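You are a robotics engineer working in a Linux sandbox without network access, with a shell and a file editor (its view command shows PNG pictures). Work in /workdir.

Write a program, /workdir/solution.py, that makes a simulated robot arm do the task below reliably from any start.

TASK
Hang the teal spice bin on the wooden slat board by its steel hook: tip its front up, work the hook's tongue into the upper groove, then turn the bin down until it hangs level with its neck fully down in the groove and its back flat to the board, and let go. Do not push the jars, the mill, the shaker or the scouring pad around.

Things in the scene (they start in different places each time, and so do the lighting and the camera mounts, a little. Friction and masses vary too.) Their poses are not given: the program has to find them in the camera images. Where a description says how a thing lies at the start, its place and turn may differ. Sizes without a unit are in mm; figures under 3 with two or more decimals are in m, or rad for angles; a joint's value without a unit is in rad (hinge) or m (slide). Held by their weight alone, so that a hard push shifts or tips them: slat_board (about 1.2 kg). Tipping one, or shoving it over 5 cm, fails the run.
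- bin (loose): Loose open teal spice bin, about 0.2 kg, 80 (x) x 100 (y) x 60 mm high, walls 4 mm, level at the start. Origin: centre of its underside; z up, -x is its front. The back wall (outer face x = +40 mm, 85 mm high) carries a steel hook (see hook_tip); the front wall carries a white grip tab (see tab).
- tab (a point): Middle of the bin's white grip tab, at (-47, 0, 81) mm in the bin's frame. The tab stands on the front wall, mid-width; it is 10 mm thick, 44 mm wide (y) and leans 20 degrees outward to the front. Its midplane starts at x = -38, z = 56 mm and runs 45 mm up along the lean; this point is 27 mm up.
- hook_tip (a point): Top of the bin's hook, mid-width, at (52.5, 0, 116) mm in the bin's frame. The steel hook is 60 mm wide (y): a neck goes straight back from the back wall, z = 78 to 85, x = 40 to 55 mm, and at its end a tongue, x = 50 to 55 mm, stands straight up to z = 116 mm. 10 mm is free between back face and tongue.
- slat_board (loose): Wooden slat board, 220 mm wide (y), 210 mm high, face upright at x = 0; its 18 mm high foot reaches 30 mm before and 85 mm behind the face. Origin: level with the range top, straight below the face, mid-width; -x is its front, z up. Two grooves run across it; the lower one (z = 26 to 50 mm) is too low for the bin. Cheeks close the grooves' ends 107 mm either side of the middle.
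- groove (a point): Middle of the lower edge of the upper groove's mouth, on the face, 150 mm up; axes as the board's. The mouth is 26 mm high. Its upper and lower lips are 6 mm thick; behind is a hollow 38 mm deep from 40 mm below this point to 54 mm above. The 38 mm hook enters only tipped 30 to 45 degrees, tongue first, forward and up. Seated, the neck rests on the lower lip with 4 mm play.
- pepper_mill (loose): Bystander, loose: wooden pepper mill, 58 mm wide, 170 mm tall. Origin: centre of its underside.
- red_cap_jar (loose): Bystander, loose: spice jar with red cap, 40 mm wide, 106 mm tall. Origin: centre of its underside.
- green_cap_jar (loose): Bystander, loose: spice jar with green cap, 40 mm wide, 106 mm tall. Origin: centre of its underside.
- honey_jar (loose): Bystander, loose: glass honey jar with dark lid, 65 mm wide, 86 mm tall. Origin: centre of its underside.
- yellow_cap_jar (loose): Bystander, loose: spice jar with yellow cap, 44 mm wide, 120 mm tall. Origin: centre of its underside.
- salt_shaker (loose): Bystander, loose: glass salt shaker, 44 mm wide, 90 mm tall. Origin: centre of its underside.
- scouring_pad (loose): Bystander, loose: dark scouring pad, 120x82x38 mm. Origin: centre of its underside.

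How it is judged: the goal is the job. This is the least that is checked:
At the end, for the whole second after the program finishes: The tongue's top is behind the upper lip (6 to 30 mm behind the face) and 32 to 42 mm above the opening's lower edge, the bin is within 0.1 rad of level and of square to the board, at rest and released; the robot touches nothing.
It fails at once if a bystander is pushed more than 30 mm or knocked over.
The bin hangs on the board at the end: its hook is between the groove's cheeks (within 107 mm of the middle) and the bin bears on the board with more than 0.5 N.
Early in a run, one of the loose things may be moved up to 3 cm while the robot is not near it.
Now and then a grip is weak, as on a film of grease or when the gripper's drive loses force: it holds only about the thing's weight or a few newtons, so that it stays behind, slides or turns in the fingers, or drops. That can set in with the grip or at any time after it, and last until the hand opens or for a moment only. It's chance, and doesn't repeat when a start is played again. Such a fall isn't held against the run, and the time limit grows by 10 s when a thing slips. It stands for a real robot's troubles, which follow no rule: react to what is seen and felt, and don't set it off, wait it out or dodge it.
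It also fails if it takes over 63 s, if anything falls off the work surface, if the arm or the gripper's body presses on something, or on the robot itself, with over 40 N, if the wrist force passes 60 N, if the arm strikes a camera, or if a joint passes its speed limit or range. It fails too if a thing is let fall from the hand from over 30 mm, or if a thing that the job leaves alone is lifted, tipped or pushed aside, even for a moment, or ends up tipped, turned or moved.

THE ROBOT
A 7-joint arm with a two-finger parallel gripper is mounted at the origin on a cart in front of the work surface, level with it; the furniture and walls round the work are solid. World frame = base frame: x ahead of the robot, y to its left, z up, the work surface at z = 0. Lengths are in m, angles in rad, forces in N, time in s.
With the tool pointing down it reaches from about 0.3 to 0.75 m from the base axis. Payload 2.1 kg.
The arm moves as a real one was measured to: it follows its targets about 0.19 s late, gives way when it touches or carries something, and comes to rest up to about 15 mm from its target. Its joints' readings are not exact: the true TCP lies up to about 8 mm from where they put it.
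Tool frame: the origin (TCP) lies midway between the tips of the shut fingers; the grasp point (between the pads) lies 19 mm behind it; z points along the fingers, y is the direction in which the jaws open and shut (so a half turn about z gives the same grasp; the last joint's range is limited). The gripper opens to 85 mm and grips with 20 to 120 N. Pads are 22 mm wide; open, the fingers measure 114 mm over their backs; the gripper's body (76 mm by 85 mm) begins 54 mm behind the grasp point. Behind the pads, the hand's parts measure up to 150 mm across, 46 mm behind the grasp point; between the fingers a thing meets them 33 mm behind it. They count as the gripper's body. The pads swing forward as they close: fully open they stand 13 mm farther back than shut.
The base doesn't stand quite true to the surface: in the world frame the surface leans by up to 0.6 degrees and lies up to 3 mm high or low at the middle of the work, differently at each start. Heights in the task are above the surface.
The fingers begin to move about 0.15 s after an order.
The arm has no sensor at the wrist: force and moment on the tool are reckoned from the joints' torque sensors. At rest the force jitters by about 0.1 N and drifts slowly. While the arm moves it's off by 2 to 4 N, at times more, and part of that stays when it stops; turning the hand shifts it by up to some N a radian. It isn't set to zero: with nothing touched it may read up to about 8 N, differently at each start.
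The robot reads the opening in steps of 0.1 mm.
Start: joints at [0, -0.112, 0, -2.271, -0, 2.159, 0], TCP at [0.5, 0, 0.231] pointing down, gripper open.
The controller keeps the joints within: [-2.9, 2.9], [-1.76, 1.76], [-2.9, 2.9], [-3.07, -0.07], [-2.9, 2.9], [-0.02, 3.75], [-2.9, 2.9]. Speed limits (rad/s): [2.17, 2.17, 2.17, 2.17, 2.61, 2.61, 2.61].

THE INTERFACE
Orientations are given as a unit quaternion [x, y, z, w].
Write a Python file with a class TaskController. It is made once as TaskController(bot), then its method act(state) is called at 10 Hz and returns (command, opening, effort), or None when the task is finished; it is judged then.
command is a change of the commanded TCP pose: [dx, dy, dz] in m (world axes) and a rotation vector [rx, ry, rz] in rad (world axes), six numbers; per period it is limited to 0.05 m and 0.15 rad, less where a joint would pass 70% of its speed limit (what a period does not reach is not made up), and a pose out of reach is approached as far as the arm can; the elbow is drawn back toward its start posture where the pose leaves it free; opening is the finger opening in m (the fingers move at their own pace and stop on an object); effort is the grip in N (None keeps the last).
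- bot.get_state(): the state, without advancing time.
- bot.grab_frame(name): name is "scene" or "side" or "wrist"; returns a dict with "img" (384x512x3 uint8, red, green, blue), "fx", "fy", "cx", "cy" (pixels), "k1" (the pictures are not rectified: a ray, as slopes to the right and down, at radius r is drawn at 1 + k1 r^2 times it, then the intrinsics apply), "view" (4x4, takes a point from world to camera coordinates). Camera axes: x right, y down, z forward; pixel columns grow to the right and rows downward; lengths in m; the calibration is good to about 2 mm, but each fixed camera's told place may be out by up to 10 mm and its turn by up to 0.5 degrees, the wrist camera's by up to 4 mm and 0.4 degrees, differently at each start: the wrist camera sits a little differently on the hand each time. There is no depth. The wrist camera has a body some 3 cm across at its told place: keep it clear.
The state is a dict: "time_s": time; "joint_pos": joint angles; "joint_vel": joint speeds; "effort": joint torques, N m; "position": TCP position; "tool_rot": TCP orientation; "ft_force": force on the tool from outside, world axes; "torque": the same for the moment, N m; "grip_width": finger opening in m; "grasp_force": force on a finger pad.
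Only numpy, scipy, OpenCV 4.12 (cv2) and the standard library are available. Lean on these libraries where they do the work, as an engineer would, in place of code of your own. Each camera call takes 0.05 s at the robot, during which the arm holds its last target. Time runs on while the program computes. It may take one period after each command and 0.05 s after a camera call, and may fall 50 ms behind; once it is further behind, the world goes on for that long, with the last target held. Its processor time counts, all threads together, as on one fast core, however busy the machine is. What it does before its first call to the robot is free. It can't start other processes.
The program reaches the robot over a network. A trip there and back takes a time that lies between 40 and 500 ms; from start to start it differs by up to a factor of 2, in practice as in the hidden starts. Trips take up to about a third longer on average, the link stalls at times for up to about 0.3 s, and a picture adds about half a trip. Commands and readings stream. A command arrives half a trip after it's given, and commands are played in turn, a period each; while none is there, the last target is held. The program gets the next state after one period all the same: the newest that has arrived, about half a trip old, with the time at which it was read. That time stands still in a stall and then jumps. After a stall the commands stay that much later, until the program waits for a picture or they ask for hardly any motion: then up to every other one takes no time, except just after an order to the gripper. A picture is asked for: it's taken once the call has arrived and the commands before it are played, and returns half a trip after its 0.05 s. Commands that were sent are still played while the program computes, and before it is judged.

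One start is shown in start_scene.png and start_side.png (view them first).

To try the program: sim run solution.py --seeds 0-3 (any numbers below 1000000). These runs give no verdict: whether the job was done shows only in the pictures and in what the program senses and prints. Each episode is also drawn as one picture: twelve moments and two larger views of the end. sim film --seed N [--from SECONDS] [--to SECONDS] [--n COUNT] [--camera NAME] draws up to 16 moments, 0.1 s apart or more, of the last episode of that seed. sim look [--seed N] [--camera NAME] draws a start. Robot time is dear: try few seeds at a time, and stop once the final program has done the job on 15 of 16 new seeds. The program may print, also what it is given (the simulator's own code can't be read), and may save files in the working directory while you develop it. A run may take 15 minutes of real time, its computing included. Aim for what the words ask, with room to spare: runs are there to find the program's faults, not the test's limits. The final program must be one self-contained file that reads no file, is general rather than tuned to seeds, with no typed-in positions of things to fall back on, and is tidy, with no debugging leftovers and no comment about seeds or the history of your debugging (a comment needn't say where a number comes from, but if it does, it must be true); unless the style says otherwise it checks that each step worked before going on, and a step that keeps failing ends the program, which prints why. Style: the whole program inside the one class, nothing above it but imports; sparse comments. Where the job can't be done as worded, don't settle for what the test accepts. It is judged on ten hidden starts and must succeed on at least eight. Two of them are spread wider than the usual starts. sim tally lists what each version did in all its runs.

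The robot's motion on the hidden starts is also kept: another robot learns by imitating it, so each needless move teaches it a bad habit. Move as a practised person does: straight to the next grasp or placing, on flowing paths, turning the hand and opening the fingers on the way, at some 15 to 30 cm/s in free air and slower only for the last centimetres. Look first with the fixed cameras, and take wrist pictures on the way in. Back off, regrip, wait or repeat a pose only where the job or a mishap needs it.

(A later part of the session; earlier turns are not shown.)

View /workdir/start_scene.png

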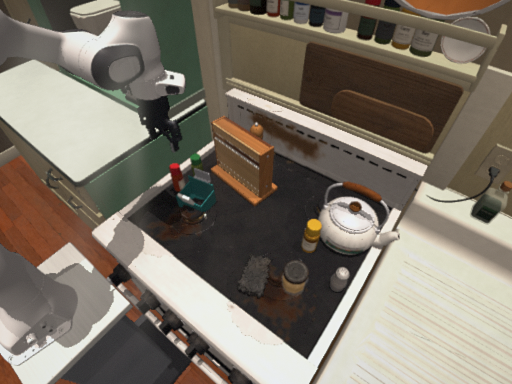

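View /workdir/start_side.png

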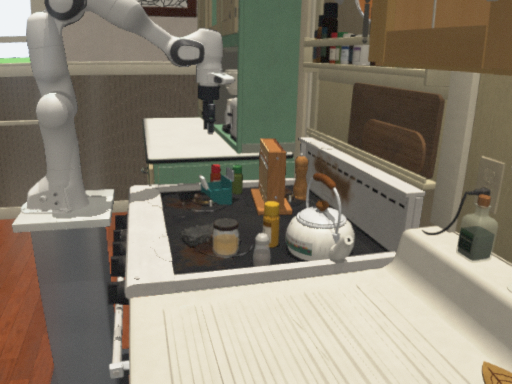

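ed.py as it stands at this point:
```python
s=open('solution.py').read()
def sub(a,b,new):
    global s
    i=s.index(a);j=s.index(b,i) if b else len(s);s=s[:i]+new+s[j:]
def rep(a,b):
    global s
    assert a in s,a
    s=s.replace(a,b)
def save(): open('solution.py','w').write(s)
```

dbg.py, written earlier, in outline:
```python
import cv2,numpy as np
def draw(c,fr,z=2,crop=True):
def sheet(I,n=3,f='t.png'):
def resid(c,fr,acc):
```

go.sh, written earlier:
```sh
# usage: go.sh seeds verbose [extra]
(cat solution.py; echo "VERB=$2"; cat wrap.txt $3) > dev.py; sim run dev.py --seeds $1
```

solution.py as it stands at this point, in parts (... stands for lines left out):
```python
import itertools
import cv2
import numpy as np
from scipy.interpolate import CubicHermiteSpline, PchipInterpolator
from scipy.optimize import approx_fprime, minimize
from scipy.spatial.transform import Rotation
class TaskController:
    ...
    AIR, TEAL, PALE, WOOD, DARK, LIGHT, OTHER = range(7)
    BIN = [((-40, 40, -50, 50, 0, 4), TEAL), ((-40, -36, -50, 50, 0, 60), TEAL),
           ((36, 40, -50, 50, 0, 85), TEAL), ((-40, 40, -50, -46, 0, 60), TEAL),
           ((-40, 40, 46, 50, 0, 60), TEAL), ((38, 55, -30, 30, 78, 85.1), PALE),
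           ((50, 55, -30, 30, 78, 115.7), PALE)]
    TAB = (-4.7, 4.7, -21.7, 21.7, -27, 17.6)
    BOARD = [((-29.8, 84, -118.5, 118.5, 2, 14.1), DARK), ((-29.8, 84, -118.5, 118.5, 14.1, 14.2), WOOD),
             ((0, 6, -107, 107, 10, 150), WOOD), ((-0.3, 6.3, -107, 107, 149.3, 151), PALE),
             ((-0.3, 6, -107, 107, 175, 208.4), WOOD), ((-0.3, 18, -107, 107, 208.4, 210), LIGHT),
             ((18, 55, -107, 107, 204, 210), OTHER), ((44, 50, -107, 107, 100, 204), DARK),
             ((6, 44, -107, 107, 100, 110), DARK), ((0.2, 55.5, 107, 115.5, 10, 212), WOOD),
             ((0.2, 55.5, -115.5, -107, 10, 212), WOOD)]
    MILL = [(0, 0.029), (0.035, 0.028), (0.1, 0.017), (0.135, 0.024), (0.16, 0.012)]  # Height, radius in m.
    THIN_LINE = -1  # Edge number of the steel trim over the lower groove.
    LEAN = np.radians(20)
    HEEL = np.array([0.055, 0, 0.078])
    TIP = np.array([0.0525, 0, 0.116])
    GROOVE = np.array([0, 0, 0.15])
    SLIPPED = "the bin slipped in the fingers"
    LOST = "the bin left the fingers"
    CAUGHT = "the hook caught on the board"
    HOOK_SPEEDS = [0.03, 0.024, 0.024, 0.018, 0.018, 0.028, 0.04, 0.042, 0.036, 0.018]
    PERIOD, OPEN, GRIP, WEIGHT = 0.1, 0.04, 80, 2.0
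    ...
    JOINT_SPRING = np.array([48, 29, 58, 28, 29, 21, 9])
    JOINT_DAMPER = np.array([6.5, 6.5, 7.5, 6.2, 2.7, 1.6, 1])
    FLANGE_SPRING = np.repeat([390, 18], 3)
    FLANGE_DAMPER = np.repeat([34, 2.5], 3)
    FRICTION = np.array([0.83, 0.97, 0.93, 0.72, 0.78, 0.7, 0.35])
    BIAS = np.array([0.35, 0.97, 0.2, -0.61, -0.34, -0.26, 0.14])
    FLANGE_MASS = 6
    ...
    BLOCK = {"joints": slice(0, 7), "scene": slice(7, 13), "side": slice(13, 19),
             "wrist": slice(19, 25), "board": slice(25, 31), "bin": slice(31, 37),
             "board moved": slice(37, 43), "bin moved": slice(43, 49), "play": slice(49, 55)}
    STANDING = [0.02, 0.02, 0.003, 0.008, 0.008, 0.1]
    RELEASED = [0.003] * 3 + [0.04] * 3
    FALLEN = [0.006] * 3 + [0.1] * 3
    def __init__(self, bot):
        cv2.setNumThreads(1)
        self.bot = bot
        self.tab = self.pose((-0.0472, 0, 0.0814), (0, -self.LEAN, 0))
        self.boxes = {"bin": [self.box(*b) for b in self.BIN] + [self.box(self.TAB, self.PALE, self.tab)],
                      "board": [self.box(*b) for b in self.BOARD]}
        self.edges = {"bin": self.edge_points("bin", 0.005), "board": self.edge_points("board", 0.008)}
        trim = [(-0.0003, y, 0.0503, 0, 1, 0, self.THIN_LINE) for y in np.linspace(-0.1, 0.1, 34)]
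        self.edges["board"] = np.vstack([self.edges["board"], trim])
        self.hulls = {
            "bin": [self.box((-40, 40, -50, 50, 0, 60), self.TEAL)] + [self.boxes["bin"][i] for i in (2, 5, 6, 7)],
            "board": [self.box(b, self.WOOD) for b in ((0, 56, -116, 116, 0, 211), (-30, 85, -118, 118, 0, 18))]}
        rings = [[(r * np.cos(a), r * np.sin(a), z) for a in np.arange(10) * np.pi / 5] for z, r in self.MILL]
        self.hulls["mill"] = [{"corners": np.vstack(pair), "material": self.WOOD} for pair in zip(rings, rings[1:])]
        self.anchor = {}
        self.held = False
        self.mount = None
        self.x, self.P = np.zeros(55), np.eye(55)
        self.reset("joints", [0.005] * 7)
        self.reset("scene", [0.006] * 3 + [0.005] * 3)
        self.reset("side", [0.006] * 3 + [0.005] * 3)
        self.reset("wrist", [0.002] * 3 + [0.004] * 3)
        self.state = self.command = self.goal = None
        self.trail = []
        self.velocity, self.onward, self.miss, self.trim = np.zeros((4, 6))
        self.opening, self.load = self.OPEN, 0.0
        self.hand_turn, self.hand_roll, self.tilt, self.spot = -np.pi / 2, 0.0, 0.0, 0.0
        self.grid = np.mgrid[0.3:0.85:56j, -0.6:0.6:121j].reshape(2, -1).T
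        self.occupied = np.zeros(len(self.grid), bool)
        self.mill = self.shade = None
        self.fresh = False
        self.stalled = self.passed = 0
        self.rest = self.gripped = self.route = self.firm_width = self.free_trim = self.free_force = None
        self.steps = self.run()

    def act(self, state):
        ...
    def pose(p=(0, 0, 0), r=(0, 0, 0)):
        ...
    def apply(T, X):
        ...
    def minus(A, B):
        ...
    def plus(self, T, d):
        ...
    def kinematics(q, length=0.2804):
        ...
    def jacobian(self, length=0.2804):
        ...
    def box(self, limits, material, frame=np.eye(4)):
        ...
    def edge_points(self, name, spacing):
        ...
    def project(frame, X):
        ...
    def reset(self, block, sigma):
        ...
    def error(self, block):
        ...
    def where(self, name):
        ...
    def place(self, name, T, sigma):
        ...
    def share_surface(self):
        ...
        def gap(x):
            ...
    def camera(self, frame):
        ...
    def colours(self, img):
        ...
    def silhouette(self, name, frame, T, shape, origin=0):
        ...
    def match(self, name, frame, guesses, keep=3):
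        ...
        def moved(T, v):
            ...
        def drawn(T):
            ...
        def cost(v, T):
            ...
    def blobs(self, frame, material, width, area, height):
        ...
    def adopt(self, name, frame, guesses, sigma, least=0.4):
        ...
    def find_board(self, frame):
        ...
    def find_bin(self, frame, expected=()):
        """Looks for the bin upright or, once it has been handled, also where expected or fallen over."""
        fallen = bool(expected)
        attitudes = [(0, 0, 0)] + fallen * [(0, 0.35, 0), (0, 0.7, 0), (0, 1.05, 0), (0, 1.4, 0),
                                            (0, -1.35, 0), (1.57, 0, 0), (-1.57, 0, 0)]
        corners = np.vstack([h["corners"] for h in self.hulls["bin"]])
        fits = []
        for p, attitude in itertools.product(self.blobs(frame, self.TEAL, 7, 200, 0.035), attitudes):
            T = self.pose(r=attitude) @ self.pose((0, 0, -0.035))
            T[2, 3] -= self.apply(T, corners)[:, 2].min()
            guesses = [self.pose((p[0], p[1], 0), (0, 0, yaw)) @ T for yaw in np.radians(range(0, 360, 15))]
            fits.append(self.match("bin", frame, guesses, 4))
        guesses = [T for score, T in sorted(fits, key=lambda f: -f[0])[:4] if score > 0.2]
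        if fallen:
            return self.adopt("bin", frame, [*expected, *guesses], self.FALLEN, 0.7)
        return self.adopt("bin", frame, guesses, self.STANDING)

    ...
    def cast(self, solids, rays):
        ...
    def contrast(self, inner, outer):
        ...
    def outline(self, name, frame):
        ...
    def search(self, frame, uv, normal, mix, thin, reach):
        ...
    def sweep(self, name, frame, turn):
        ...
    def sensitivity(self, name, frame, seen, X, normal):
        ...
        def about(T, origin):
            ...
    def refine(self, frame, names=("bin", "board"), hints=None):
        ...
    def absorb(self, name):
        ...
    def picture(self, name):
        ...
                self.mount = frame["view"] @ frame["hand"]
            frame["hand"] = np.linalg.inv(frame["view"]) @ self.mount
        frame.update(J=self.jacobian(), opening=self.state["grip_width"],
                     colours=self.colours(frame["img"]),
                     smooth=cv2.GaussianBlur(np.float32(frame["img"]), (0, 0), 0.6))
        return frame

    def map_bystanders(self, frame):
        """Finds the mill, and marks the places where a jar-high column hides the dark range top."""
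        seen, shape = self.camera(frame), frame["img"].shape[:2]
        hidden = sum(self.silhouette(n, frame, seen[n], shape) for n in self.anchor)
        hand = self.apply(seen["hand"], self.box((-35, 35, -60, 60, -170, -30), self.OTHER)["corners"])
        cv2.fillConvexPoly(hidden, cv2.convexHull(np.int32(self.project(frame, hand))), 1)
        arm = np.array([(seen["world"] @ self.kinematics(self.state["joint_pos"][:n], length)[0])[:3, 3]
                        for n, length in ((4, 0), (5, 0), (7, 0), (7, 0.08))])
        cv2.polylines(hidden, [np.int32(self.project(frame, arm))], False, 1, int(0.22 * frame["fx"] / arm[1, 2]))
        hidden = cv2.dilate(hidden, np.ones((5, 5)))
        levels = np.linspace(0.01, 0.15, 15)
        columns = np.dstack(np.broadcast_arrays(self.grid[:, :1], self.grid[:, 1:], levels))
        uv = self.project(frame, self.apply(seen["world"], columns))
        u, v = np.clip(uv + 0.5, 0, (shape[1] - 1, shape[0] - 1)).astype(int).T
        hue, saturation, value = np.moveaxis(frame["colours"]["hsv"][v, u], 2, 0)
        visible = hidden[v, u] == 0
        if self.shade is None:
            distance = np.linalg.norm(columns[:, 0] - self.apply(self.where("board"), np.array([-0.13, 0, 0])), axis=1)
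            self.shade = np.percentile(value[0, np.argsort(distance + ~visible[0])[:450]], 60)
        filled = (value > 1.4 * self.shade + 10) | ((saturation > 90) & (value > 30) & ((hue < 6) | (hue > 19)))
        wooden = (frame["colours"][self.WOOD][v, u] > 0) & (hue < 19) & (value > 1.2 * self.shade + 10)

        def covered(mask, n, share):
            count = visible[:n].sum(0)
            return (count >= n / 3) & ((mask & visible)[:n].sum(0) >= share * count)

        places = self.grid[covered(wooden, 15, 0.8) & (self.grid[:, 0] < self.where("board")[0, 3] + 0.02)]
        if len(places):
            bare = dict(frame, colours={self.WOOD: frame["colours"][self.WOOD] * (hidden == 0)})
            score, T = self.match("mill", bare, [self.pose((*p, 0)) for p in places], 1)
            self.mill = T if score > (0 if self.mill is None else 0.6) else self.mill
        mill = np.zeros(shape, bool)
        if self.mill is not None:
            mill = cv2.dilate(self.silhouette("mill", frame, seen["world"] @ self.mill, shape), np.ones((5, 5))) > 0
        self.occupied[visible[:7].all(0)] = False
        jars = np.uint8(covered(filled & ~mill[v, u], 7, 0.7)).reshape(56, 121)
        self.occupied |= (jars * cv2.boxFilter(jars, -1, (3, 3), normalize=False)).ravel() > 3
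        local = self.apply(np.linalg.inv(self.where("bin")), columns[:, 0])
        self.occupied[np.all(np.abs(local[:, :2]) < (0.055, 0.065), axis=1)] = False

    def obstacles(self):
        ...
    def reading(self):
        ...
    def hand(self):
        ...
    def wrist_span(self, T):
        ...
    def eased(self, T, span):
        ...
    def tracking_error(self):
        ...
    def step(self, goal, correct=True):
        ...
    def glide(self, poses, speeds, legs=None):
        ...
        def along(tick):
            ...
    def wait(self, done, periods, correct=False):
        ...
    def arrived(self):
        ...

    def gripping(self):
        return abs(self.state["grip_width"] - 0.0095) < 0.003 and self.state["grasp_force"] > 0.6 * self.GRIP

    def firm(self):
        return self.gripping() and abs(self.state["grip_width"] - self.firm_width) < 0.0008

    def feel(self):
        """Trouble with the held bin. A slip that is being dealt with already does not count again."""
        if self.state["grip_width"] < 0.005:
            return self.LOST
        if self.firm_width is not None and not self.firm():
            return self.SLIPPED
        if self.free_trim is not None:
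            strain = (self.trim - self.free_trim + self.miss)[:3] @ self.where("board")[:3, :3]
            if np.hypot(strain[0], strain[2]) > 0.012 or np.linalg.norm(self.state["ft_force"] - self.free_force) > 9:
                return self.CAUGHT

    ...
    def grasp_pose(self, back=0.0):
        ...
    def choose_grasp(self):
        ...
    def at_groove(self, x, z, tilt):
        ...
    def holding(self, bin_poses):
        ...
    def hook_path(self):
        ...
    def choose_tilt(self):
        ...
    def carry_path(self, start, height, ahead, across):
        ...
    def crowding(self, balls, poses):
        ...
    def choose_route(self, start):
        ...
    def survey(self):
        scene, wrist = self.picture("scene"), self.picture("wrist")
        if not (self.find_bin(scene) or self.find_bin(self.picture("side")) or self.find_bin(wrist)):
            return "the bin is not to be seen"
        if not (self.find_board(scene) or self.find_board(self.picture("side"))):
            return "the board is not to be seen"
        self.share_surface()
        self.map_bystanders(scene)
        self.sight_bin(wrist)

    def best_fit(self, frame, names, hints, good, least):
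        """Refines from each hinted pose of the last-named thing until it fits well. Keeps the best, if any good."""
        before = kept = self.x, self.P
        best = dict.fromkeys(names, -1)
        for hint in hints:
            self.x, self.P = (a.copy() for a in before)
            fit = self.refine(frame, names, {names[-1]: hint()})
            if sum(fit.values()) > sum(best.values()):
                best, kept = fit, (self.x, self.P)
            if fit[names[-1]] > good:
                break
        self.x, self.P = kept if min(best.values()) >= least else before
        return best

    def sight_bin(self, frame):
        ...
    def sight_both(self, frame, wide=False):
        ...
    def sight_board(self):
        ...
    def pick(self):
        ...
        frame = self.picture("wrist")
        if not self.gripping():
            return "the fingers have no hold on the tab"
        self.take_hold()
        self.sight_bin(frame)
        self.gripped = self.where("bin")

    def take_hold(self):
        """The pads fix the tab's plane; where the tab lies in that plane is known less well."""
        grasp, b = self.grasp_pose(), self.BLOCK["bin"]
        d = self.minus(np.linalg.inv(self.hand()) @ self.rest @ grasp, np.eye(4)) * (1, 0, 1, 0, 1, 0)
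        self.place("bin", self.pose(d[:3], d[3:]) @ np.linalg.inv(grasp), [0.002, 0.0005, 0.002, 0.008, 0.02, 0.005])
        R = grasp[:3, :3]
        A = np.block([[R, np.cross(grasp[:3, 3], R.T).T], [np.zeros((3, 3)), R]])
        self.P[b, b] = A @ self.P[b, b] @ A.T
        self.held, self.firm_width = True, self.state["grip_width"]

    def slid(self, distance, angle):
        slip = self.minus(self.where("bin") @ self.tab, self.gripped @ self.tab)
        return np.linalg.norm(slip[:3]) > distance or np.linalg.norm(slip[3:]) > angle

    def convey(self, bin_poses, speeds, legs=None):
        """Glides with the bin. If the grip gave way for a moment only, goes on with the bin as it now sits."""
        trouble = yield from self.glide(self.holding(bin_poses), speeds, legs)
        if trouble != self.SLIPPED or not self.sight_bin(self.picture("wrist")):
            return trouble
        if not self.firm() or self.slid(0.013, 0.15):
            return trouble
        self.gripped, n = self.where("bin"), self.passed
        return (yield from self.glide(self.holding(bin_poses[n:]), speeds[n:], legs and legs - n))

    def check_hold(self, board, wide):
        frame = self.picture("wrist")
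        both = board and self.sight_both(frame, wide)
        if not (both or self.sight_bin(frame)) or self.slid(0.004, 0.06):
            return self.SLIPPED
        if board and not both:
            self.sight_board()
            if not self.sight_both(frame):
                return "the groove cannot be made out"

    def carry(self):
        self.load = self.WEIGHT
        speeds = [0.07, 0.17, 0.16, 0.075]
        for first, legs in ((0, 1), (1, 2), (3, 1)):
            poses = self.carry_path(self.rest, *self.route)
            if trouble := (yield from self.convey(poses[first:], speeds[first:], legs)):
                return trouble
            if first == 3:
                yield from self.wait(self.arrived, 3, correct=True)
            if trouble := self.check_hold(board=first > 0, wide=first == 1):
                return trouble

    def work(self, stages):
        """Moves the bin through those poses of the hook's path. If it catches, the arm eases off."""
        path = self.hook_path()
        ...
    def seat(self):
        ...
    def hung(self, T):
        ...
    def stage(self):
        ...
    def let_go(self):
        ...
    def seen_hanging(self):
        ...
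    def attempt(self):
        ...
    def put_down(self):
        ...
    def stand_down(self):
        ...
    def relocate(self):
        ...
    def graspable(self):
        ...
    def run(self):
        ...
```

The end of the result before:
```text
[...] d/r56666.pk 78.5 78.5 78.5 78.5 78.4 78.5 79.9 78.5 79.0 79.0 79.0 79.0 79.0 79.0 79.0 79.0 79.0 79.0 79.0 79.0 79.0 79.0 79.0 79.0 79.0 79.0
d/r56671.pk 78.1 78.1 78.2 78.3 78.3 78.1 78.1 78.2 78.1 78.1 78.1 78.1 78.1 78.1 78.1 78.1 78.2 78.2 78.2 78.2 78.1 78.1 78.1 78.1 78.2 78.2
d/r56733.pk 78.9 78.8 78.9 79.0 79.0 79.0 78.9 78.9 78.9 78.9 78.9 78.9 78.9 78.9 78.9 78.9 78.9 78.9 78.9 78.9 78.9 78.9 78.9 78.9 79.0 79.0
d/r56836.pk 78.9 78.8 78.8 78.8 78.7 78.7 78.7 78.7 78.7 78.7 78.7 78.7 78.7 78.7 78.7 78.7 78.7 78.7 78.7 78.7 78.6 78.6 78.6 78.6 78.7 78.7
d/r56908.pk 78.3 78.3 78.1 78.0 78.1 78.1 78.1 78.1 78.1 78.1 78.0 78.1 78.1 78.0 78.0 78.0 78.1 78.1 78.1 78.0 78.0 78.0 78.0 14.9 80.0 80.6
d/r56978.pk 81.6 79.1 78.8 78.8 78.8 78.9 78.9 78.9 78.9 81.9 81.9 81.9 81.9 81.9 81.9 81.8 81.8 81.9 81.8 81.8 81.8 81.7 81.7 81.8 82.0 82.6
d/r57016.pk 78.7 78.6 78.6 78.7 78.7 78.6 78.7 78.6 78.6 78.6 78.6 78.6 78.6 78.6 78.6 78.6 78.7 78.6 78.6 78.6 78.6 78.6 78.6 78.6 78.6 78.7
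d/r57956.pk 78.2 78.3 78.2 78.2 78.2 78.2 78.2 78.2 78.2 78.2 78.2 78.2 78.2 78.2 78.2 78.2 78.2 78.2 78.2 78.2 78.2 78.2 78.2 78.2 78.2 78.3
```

```bash
cd /workdir && export OMP_NUM_THREADS=1 && python3 - <<'E'
from ed import *
rep('''    def feel(self):''','''    def jolted(self):
        """Whether the force on the pads has changed since the last look, as it does when the tab shifts."""
        return self.pad_force is not None and abs(self.state["grasp_force"] - self.pad_force) > 1.5

    def feel(self):''')
rep("if self.firm_width is not None and not self.firm():","if self.firm_width is not None and (self.jolted() or not self.firm()):")
rep("self.rest = self.gripped = self.route = self.firm_width = self.free_trim = self.free_force = None",
    "self.rest = self.route = self.free_trim = self.free_force = None\n        self.gripped = self.firm_width = self.pad_force = self.slack = None")
sub("    def take_hold","    def carry(self)",'''    def take_hold(self):
        """The pads fix the tab's plane; where the tab lies in that plane is known less well."""
        grasp = self.grasp_pose()
        d = self.minus(np.linalg.inv(self.hand()) @ self.rest @ grasp, np.eye(4)) * (1, 0, 1, 0, 1, 0)
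        self.place("bin", self.pose(d[:3], d[3:]) @ np.linalg.inv(grasp), np.zeros(6))
        self.loosen([0.002, 0.0005, 0.002, 0.008, 0.02, 0.005])
        self.held, self.firm_width, self.pad_force, self.slack = True, self.state["grip_width"], None, 0.004

    def loosen(self, sigma):
        """Adds uncertainty, given in the tool's axes, to the held bin's pose."""
        grasp, b = self.grasp_pose(), self.BLOCK["bin"]
        R = grasp[:3, :3]
        A = np.block([[R, np.cross(grasp[:3, 3], R.T).T], [np.zeros((3, 3)), R]]) * sigma
        self.P[b, b] += A @ A.T

    def check_hold(self, board=False, groove=False, jolted=False):
        """Looks at the held bin. It may sit a little off after a jolt that is over, but must not creep."""
        frame = self.picture("wrist")
        if jolted or self.jolted():
            self.loosen([0.003, 0, 0.006, 0, 0.04, 0])
            self.slack = 0.012
        self.pad_force = self.state["grasp_force"]
        both = board and self.sight_both(frame, wide=groove)
        if not (self.firm() and (both or self.sight_bin(frame))):
            return self.SLIPPED
        slip = self.minus(self.where("bin") @ self.tab, self.gripped @ self.tab)
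        if max(np.linalg.norm(slip[:3]), 0.07 * np.linalg.norm(slip[3:])) > self.slack:
            return self.SLIPPED
        if groove and not both:
            self.sight_board()
            if not self.sight_both(frame):
                return "the groove cannot be made out"

    def convey(self, bin_poses, speeds, legs=None):
        """Glides with the bin. If the grip gave way for a moment only, goes on with the bin as it now sits."""
        for _ in range(3):
            trouble = yield from self.glide(self.holding(bin_poses), speeds, legs)
            if trouble != self.SLIPPED or self.check_hold(jolted=True):
                break
            print(f"At {self.state['time_s']:.1f} s the bin shifted in the fingers but is held firmly.")
            bin_poses, speeds, legs = bin_poses[self.passed:], speeds[self.passed:], legs and legs - self.passed
        return trouble

''')
rep("self.check_hold(board=first > 0, wide=first == 1)","self.check_hold(board=first > 0, groove=first == 1)")
# move the sighting helpers next to the rest of the vision code
i,j=__import__('ed').s.index("    def best_fit"),__import__('ed').s.index("    def pick")
blk=__import__('ed').s[i:j];rep(blk,"")
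rep("    def map_bystanders",blk+"    # ---------------------------------------------------------------- bystanders\n\n    def map_bystanders")
save()
E
python3 - <<'E'
import pickle,glob,time
from solution import *
def prep(c,f): f['smooth']=cv2.GaussianBlur(np.float32(f['img']),(0,0),.6);f['colours']=c.colours(f['img'])
np.set_printoptions(precision=1,suppress=True)
F0=pickle.load(open('d/r56043.pk','rb'))[1][0]
for i in range(4):
    D=pickle.load(open('d/s%d.pk'%i,'rb'));D=[d for d in (D if isinstance(D,(tuple,list)) else [D]) if isinstance(d,dict) and 'side' in d][0]
    R={}
    for n in ('scene','side','wrist'):
        c=TaskController(None);f=dict(F0,**D[n]);f['name']=n;prep(c,f);t=time.time()
        a=c.find_bin(f);b=n!='wrist' and c.find_board(f)
        print(i,n,a and c.minus(c.where('bin'),np.eye(4))[[0,1,5]]*1e3,b and c.minus(c.where('board'),np.eye(4))[[0,1,5]]*1e3,round(time.time()-t,2))
E
head -2 l.txt
```

```text
0 scene [ 500.7 -187.7   74.2] [ 674.6 -196.6  -67.6] 0.1
0 side False [ 678.1 -181.7  -55.6] 0.06
0 wrist [ 508.9 -189.6   91.8] False 0.04
1 scene [ 545.4 -180.4 -153.7] [ 712.9 -136.8  191.5] 0.08
1 side False [ 714.9 -143.1  191.3] 0.06
1 wrist [ 546.2 -187.3 -148.2] False 0.04
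2 scene [ 558.3 -287.5 -573.6] [ 663.9 -126.2  162.9] 0.08
2 side [ 567.4 -277.1 -576.3] [ 675.7 -111.4  182.3] 0.08
2 wrist [ 568.9 -299.5 -575.8] False 0.03
3 scene [ 555.2  -65.2 -257.4] [ 678.5 -218.9   -0.5] 0.08
3 side [ 561.4  -67.5 -264.4] [ 685.5 -217.7   -3.3] 0.08
3 wrist [ 557.6  -73.3 -240.9] False 0.04
/workdir/pics/look_6.png
/workdir/pics/look_7.png
```

```bash
cd /workdir && export OMP_NUM_THREADS=1 && python3 - <<'E'
from ed import *
rep('self.find_bin(self.picture("side")) or self.find_bin(wrist)','self.find_bin(wrist) or self.find_bin(self.picture("side"))')
save()
E
for s in $(seq 100 139); do sim look --seed $s --camera scene | grep -o '/workdir/pics/[^ ]*png'; done > l2.txt; wc -l l2.txt
sed "s#d/r56021#old/r56021#;s/l.txt/l2.txt/;s/i+4/i+100/;s/stills.pk/stills2.pk/" mk.py > mk2.py; python3 mk2.py
cat > obs3.py <<'E'
import pickle
from solution import *
from dbg import *
I=[]
for s,f in pickle.load(open('d/stills2.pk','rb')).items():
    c=TaskController(None);f['smooth']=cv2.GaussianBlur(np.float32(f['img']),(0,0),.6);f['colours']=c.colours(f['img'])
    c.state=f['st'];c.goal=c.reading()
    if not(c.find_bin(f) and c.find_board(f)): print(s,'FAIL',list(c.anchor));I.append(f['img'][95:335,110:370,::-1].copy());continue
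    c.share_surface();c.map_bystanders(f);c.choose_grasp();c.choose_tilt();r=c.choose_route(c.where('bin'));B,D=c.where('bin'),c.where('board')
    print(s,{k:round(float(v),2) for k,v in c.refine(f).items()},np.degrees([c.hand_turn,c.hand_roll,c.tilt]).round(),(B[:2,3]*1e3).round(),round(np.degrees(np.arctan2(B[1,0],B[0,0]))),(D[:2,3]*1e3).round(),round(np.degrees(np.arctan2(D[1,0],D[0,0]))),round(c.spot,3),r,'%.2f'%c.crowding(c.obstacles(),c.carry_path(B,*r)))
    im=f['img'][...,::-1].copy();V=c.camera(f)
    for n,T in [('bin',V['bin']),('board',V['board'])]+([('mill',V['world']@c.mill)] if c.mill is not None else []): cv2.drawContours(im,cv2.findContours(c.silhouette(n,f,T,(384,512)),0,1)[0],-1,(255,0,255))
    I.append(cv2.putText(im[95:335,110:370].copy(),str(s),(5,20),0,.6,(0,0,255),2))
sheet(I,8)
E
python3 obs3.py
```

View /workdir/t.png

```text
40 l2.txt
100 {'bin': 1.0, 'board': 0.89} [-90.   0.  43.] [ 590. -206.] -2 [724. -88.] -10 -0.069 (0.2, 0, 0) 1.60
101 {'bin': 0.96, 'board': 0.96} [-90.  18.  43.] [ 488. -232.] -33 [705. -97.] 2 -0.069 (0.1, 0.3, 0.3) 0.00
102 {'bin': 1.0, 'board': 0.74} [-90.   0.  43.] [ 570. -293.] -20 [673. -94.] -5 -0.011 (0.1, 0.3, 0.3) 0.00
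103 {'bin': 0.98, 'board': 0.96} [-90.   6.  43.] [551. -94.] 0 [ 675. -247.] -7 0.0 (0.1, 0.3, 0.3) 0.02
104 {'bin': 0.95, 'board': 0.94} [-90.  18.  43.] [ 498. -139.] -18 [ 652. -136.] -8 0.0 (0.1, 0.3, 0.3) 0.00
105 {'bin': 0.93, 'board': 0.93} [-90.   0.  43.] [ 533. -163.] 19 [ 691. -173.] 0 0.0 (0.1, 0.3, 0.3) 0.00
106 {'bin': 1.0, 'board': 0.71} [-90.   0.  43.] [ 541. -190.] -18 [ 674. -178.] -2 -0.023 (0.1, 0.2, 0.9) 0.15
107 {'bin': 0.97, 'board': 0.79} [-90.   0.  43.] [ 491. -343.] 16 [ 681. -254.] 7 0.0 (0.1, 0.2, 0.9) 0.05
108 {'bin': 1.0, 'board': 0.86} [-90.   0.  41.] [ 538. -249.] 19 [ 725. -153.] -4 0.0 (0.1, 0.3, 0.3) 0.00
109 {'bin': 0.98, 'board': 0.92} [-90.   0.  43.] [ 547. -338.] -13 [ 697. -170.] -4 0.0 (0.1, 0.3, 0.3) 0.21
110 {'bin': 1.0, 'board': 0.81} [-90.   6.  42.] [ 450. -214.] 1 [ 705. -192.] 0 0.0 (0.1, 0.3, 0.3) 0.00
111 {'bin': 0.94, 'board': 0.68} [-90.   0.  43.] [ 538. -312.] 1 [ 683. -235.] 5 0.0 (0.1, 0.3, 0.3) 0.15
112 FAIL []
113 {'bin': 0.93, 'board': 0.95} [-90.  18.  43.] [ 486. -127.] -18 [ 640. -189.] 3 0.0 (0.1, 0.3, 0.3) 0.00
114 {'bin': 0.96, 'board': 0.92} [-90.   0.  43.] [ 520. -206.] -10 [ 693. -229.] 5 0.0 (0.1, 0.3, 0.3) 0.00
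115 {'bin': 0.96, 'board': 0.89} [-90.   0.  43.] [ 504. -248.] -9 [ 689. -155.] 9 0.0 (0.1, 0.3, 0.3) 0.00
116 {'bin': 0.99, 'board': 0.91} [-90.   0.  43.] [ 565. -238.] -11 [ 698. -173.] 11 0.0 (0.1, 0.2, 0.9) 0.20
117 {'bin': 1.0, 'board': 0.61} [-90.   0.  43.] [568. -90.] 0 [ 681. -135.] 8 0.0 (0.1, 0.2, 0.9) 0.31
118 {'bin': 1.0, 'board': 0.91} [-90.   0.  43.] [ 555. -328.] 25 [ 700. -152.] -8 0.0 (0.1, 0.3, 0.3) 0.00
119 {'bin': 0.95, 'board': 0.93} [-90.  12.  43.] [ 444. -245.] -17 [ 678. -195.] -8 0.0 (0.1, 0.3, 0.3) 0.00
120 {'bin': 0.94, 'board': 0.91} [-90.  18.  40.] [ 430. -185.] -17 [ 688. -227.] 2 0.0 (0.1, 0.3, 0.3) 0.00
121 {'bin': 1.0, 'board': 0.62} [-90.   0.  42.] [ 582. -174.] -17 [ 709. -205.] 2 0.0 (0.1, 0.3, 0.3) 0.00
122 {'bin': 0.98, 'board': 0.9} [-90.   0.  41.] [ 530. -282.] -12 [ 719. -186.] -6 0.0 (0.1, 0.3, 0.3) 0.00
123 {'bin': 0.99, 'board': 0.8} [-90.   6.  43.] [ 487. -204.] -3 [ 638. -204.] -7 0.0 (0.1, 0.3, 0.3) 0.00
124 {'bin': 0.98, 'board': 0.86} [-90.   6.  43.] [ 524. -201.] -10 [ 714. -141.] 5 0.0 (0.1, 0.3, 0.3) 0.00
125 {'bin': 0.95, 'board': 0.92} [-90.   6.  43.] [ 439. -273.] -9 [ 692. -195.] -1 0.0 (0.1, 0.3, 0.3) 0.00
126 {'bin': 0.96, 'board': 0.89} [-90.   0.  43.] [ 458. -177.] 30 [ 688. -115.] 12 0.0 (0.1, 0.3, 0.3) 0.00
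127 {'bin': 1.0, 'board': 0.81} [-90.   0.  43.] [ 567. -128.] 8 [ 693. -191.] 9 0.0 (0.1, 0.3, 0.3) 0.00
128 {'bin': 0.99, 'board': 0.89} [-90.   0.  42.] [ 567. -238.] 12 [ 697. -227.] -1 0.0 (0.1, 0.3, 0.3) 0.00
129 {'bin': 0.98, 'board': 0.85} [-90.   0.  43.] [560. -66.] -2 [690. -93.] 10 0.0 (0.1, 0.3, 0.3) 0.01
130 {'bin': 0.98, 'board': 0.81} [-90.   0.  43.] [ 556. -293.] -21 [ 677. -265.] -2 0.0 (0.1, 0.3, 0.3) 0.00
131 {'bin': 0.93, 'board': 0.83} [-90.   6.  43.] [ 444. -343.] -25 [ 705. -174.] 1 0.0 (0.1, 0.3, 0.3) 0.01
132 {'bin': 1.0, 'board': 0.71} [-90.   0.  43.] [ 613. -278.] 12 [ 701. -156.] 10 0.0 (0.1, 0.3, 0.3) 0.00
133 {'bin': 0.99, 'board': 0.85} [-90.   0.  40.] [ 432. -207.] 10 [ 723. -185.] 2 0.0 (0.1, 0.3, 0.3) 0.00
134 {'bin': 0.96, 'board': 0.78} [-90.  12.  41.] [ 430. -172.] 0 [ 699. -190.] 7 0.0 (0.1, 0.3, 0.3) 0.00
135 {'bin': 0.99, 'board': 0.86} [-90.   0.  43.] [ 502. -168.] 14 [ 719. -158.] 11 0.0 (0.1, 0.3, 0.3) 0.00
136 {'bin': 1.0, 'board': 0.86} [-90.   0.  43.] [ 576. -182.] -9 [ 699. -201.] -3 0.0 (0.1, 0.3, 0.3) 0.00
137 {'bin': 0.95, 'board': 0.95} [-90.   0.  43.] [ 470. -300.] -15 [ 695. -165.] 3 0.0 (0.1, 0.3, 0.3) 0.00
138 {'bin': 1.0, 'board': 0.76} [-90.   0.  43.] [ 569. -131.] -14 [ 705. -166.] 11 0.0 (0.1, 0.3, 0.3) 0.00
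139 {'bin': 1.0, 'board': 0.8} [-90.   0.  43.] [ 546. -327.] -6 [ 683. -205.] -10 0.0 (0.1, 0.3, 0.3) 0.00
```

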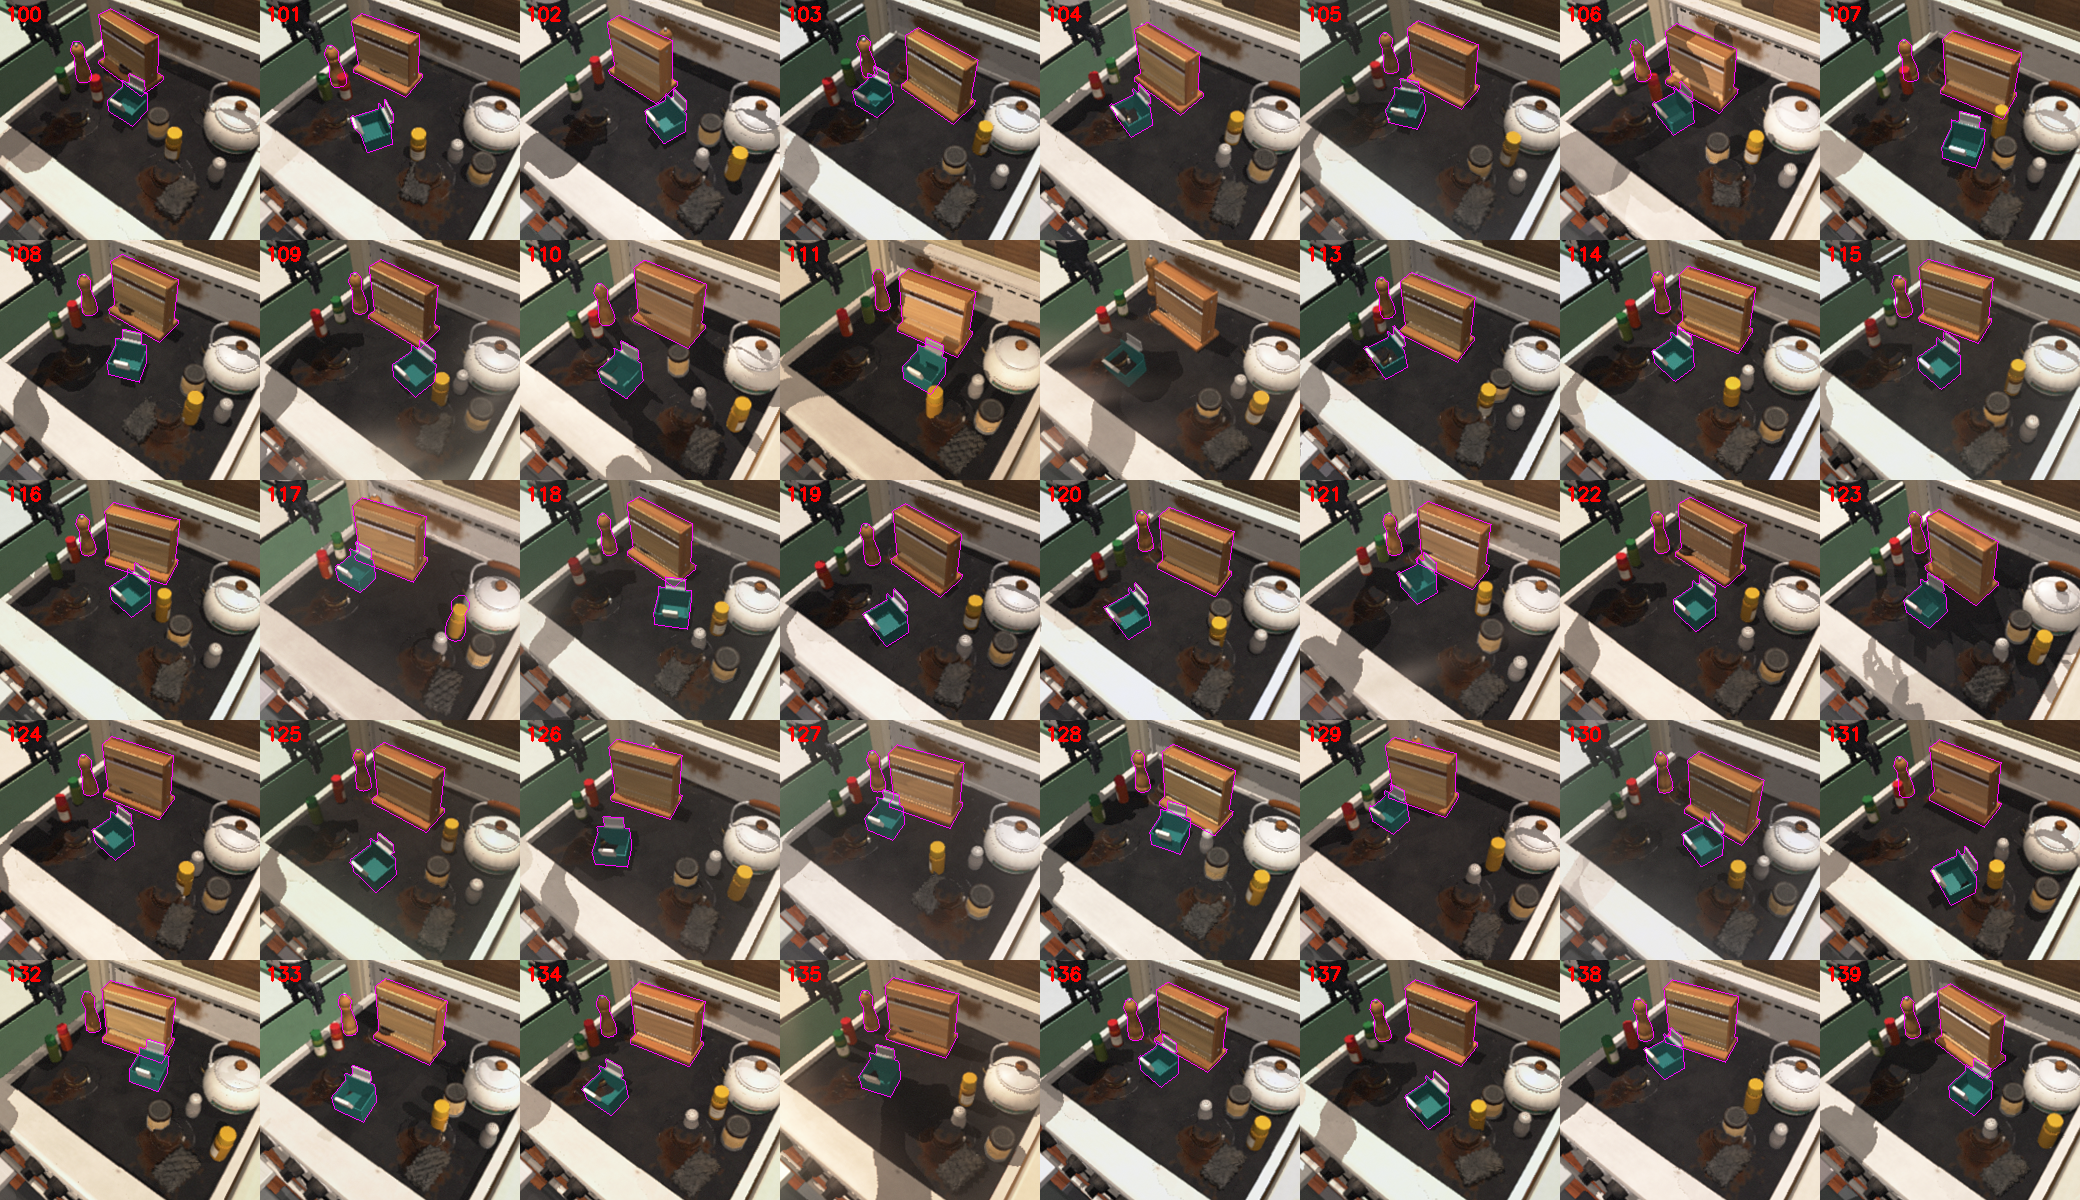

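```bash
cd /workdir && export OMP_NUM_THREADS=1 && python3 - <<'E'
from ed import *
rep('return self.adopt("bin", frame, guesses, self.STANDING)','return self.adopt("bin", frame, guesses, self.STANDING, 0.55)')
save()
E
sh go.sh 112 1 > o.txt; cat o.txt; grep -q Traceback o.txt || sh go.sh 100,117 1; sim tally | tail -2
```

```text
seed 112: ran (17.03 s, 0.28 s of it while the program computed)
  peaks (forces smoothed over 0.04 s; joint_speed as a share of its limit): {'wrist_N': 4.14, 'joint_speed': 0.66}
  printed:
    0.4 wrist {'bin': 0.86} heel [0. 0. 0. 0. 0. 0.] 
    0.4 wrist {'bin': 0.86} heel [0. 0. 0. 0. 0. 0.] 
    0.4 scene {'board': 0.85} heel [-180.5   -5.4  -74.6   -0.5   -0.8    7.1] 
    0.4 scene {'board': 0.85} heel [-180.3   -5.3  -74.8   -0.4   -0.9    7.1] 
    0.4 wrist {'bin': 0.86} heel [-180.5   -5.3  -74.8   -0.4   -0.9    7.1] 
    2.6 wrist {'bin': 0.88} heel [-181.7   -8.6  -74.5   -0.6   -0.8    7.1] 
    3.3 wrist {'bin': 0.89} heel [-182.5   -9.9  -75.6   -0.5   -0.8    6.9] 
    4.7 scene {'board': 0.84} heel [-206.6  -21.1  -75.8   -0.4   -0.8    7.1] 
    4.7 scene {'board': 0.85} heel [-206.5  -20.4  -75.8   -0.4   -0.7    7. ] 
    5.1 wrist {'bin': 0.95} heel [-205.6  -20.4  -73.9   -0.3   -2.1    6.7] 
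    5.7 wrist {'bin': 0.98} heel [-200.5  -21.   -53.1   -0.8   -0.3    7.3] slip [ 0.2 -0.1 -0.1 -0.4 -0.   0. ]
    7.0 wrist {'bin': 0.99, 'board': 0.82} heel [-64.6   0.3  25.4  -0.3   0.5   0.1] slip [ 0.2 -0.1 -0.4 -0.5  0.   0. ]
    8.5 wrist {'bin': 0.99, 'board': 0.96} heel [-38.2  -2.3 -28.1  -0.4  43.5   0. ] slip [ 0.1 -0.3 -1.3 -0.6  0.   0. ]
    14.1 wrist {'bin': 0.99, 'board': 0.86} heel [12.8 -0.7  0.5 -0.2  0.1 -0.1] slip [ 0.5 -0.3 -0.9 -0.7  0.1  0. ]
    15.7 wrist {'bin': 1.0, 'board': 0.84} heel [10.8 -1.1  1.  -0.6 -2.6 -0.5] 
    The bin hangs on the board.
    r57254 end [10.8 -1.1  1.  -0.6 -2.6 -0.5] tilt 42 turn -90 roll 12 spot 0.0 (0.1, 0.3, 0.3) board [ 723.6 -169.2   -0.6]
      strain 8.3 Fx -1.9 seat [11.7 -0.2  1.7 -0.2 -0.2  0. ] pics 11
    cam [ 1.5  0.8  0.1  0.6  3.9 -0.7] joints [-0.2  0.5 -0.5 -3.3  5.5 -5.3 -2.4]
seed 112 drawn, picture: /workdir/pics/film_32_112.png
1 run
seed 100: ran (17.51 s, 0.26 s of it while the program computed)
  peaks (forces smoothed over 0.04 s; joint_speed as a share of its limit): {'wrist_N': 4.55, 'joint_speed': 0.57}
  printed:
    0.3 scene {'bin': 0.99} heel [0. 0. 0. 0. 0. 0.] 
    0.3 scene {'bin': 0.99} heel [0. 0. 0. 0. 0. 0.] 
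    0.3 scene {'board': 0.89} heel [ -53.2 -130.1  -70.8   -0.3    0.1    8.8] 
    0.3 scene {'board': 0.89} heel [ -53.1 -130.   -70.9   -0.3    0.     8.8] 
    0.3 wrist {'bin': 1.0} heel [ -52.5 -129.3  -71.6   -0.3   -0.2    8.8] 
    2.5 wrist {'bin': 0.9} heel [ -52.4 -129.3  -71.5   -0.4   -0.2    8.6] 
    3.1 wrist {'bin': 0.93} heel [ -52.3 -129.2  -71.7   -0.3   -0.2    8.6] 
    4.6 scene {'board': 0.41} heel [ -28.7 -140.3  -71.6   -0.3   -0.1   14.2] 
    4.6 scene {'board': 0.71} heel [ -32.5 -134.4  -71.7   -0.2   -0.1    8.8] 
    5.0 wrist {'bin': 1.0} heel [ -32.6 -134.5  -70.2   -0.1   -0.4    8.5] 
    5.5 wrist {'bin': 1.0} heel [ -29.9 -135.1  -49.3   -0.3   -0.2    8.8] slip [-0. -0.  0. -0. -0.  0.]
    7.2 wrist {'bin': 0.98, 'board': 0.92} heel [-70.6 -64.6 129.4  -0.6   0.4   0. ] slip [ 0.  -0.1  0.1  0.1  0.1  0. ]
    9.0 wrist {'bin': 0.99, 'board': 1.0} heel [-38.5 -67.3 -22.9   0.1  43.5  -0.1] slip [-0.1 -0.2 -0.9  0.2  0.1  0. ]
    14.8 wrist {'bin': 1.0, 'board': 0.9} heel [ 14.4 -68.8   0.2   0.2  -0.2  -0.2] slip [-0.3 -0.  -0.9  0.2  0.3  0.1]
    16.2 wrist {'bin': 0.99, 'board': 0.98} heel [ 12.4 -70.1   0.2  -0.   -2.   -0.4] 
    The bin hangs on the board.
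    r57043 end [ 12.4 -70.1   0.2  -0.   -2.   -0.4] tilt 43 turn -90 roll 0 spot -0.069 (0.2, 0, 0) board [707.2 -77.8   1.2]
      strain 8.9 Fx -3.1 seat [ 13.6 -69.8   3.5  -0.1  -0.3  -0.1] pics 11
    cam [-0.2  1.8  1.2  2.   1.1  0.5] joints [ 0.8 -1.4  4.7 -4.8  4.1 -7.5  2.9]
seed 117: ran (21.47 s, 0.5 s of it while the program computed)
  peaks (forces smoothed over 0.04 s; joint_speed as a share of its limit): {'wrist_N': 4.25, 'joint_speed': 0.62}
  printed:
    0.3 scene {'bin': 1.0} heel [0. 0. 0. 0. 0. 0.] 
    0.3 scene {'bin': 1.0} heel [0. 0. 0. 0. 0. 0.] 
    0.3 scene {'board': 0.61} heel [-49.7  53.2 -74.2  -0.1   0.1  -7.2] 
    0.3 scene {'board': 0.61} heel [-48.9  53.4 -75.1  -0.1  -0.   -7.2] 
    0.3 wrist {'bin': 1.0} heel [-47.7  54.2 -76.1  -0.   -0.6  -7.1] 
    2.4 wrist {'bin': 0.99} heel [-47.6  54.5 -76.4   0.2  -0.6  -6.9] 
    3.0 wrist {'bin': 0.98} heel [-47.8  54.4 -76.2   0.3  -0.6  -6.9] 
    4.4 scene {'board': 0.58} heel [-42.3  70.6 -76.8   0.3  -0.7  -6.8] 
    4.4 scene {'board': 0.59} heel [-42.3  70.5 -76.8   0.3  -0.7  -6.7] 
    4.8 wrist {'bin': 0.94} heel [-43.4  70.9 -75.5   0.2  -1.2  -6.8] 
    At 5.0 s the bin slipped in the fingers.
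    5.2 wrist {'bin': 0.96, 'board': 0.82} heel [-45.3  63.7 -67.4  -0.   -1.3  -6.7] slip [-0.1  0.   4.6 -0.  -0.3  0. ]
    7.5 wrist {'bin': 0.87} heel [-48.2  66.  -72.9  -0.3  -0.9  -6.7] 
    7.5 wrist {'bin': 0.87} heel [-48.   66.  -73.1  -0.3  -0.9  -6.8] 
    7.5 wrist {'bin': 0.87} heel [-48.2  66.  -72.8  -0.3  -0.9  -6.7] 
    7.5 wrist {'bin': 0.87} heel [-48.   66.  -73.   -0.3  -0.9  -6.8] 
    7.5 wrist {'bin': 0.14} heel [13.2  2.1  0.4 -1.6 -1.5  0.8] 
    7.5 wrist {'bin': 0.11} heel [13.5  2.5  0.3 -2.1 -1.2  1. ] 
    7.5 wrist {'bin': 0.86} heel [-47.7  66.1 -73.3  -0.3  -0.9  -6.8] 
    7.5 wrist {'bin': 0.87} heel [-47.8  66.  -73.2  -0.3  -0.9  -6.8] 
    8.0 wrist {'bin': 0.96} heel [-47.9  66.  -73.2  -0.   -0.7  -6.6] 
    9.3 scene {'board': 0.59} heel [-47.4  66.8 -73.3  -0.1  -0.7  -6.7] 
    9.3 scene {'board': 0.59} heel [-47.4  66.8 -73.3  -0.1  -0.7  -6.8] 
    9.7 wrist {'bin': 0.95} heel [-48.3  66.9 -72.4  -0.1  -1.2  -6.8] slip [-0.2 -0.1 -0.8 -0.1 -0.1 -0. ]
    10.2 wrist {'bin': 1.0} heel [-46.2  64.6 -53.3  -0.4  -0.6  -6.8] slip [-0.1  0.  -0.2 -0.1  0.   0.1]
    11.2 wrist {'bin': 0.99, 'board': 0.78} heel [-67.6  -6.6  31.1  -0.1   0.4   0.3] slip [-0.2  0.1 -0.4 -0.1  0.1  0.1]
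    12.8 wrist {'bin': 0.99, 'board': 1.0} heel [-37.   -0.1 -23.2   0.1  43.3   0. ] slip [-0.7  0.  -1.1 -0.1  0.2  0.1]
    18.6 wrist {'bin': 0.99, 'board': 0.85} heel [13.8 -0.8 -0.5 -0.1  0.1  0.1] slip [-0.7  0.  -1.2 -0.2  0.2  0.1]
    20.1 wrist {'bin': 0.99, 'board': 0.46} heel [12.5 -2.8 -0.9  0.2 -2.2  0. ] 
    20.1 wrist {'bin': 0.99, 'board': 0.45} heel [12.3 -3.  -0.8  0.1 -2.3 -0.1] 
    20.1 wrist {'bin': 0.99, 'board': 0.62} heel [12.2 -2.8 -0.7  0.2 -2.3 -0. ] 
    The bin hangs on the board.
    r56491 end [12.2 -2.8 -0.7  0.2 -2.3 -0. ] tilt 43 turn -90 roll 0 spot 0.0 (0.1, 0.3, 0.3) board [ 686.6 -147.5   -0.2]
      strain 9.3 Fx -2.8 seat [13.6  0.3  1.6 -0.2 -0.1  0.1] pics 17
    cam [ 0.2 -3.   2.1 -1.5  2.8  1.4] joints [-2.6  2.5 -1.8 -5.6  1.9 -4.2 -3. ]
seed 100 drawn, picture: /workdir/pics/film_34_100.png
seed 117 drawn, picture: /workdir/pics/film_34_117.png
2 run
version 18, dev.py: 3 runs, on seeds 100,112,117; peak wrist force 4 N, highest fall 19 mm, largest shift of a thing to be left alone 165 mm
The program as it stands hasn't run.
```

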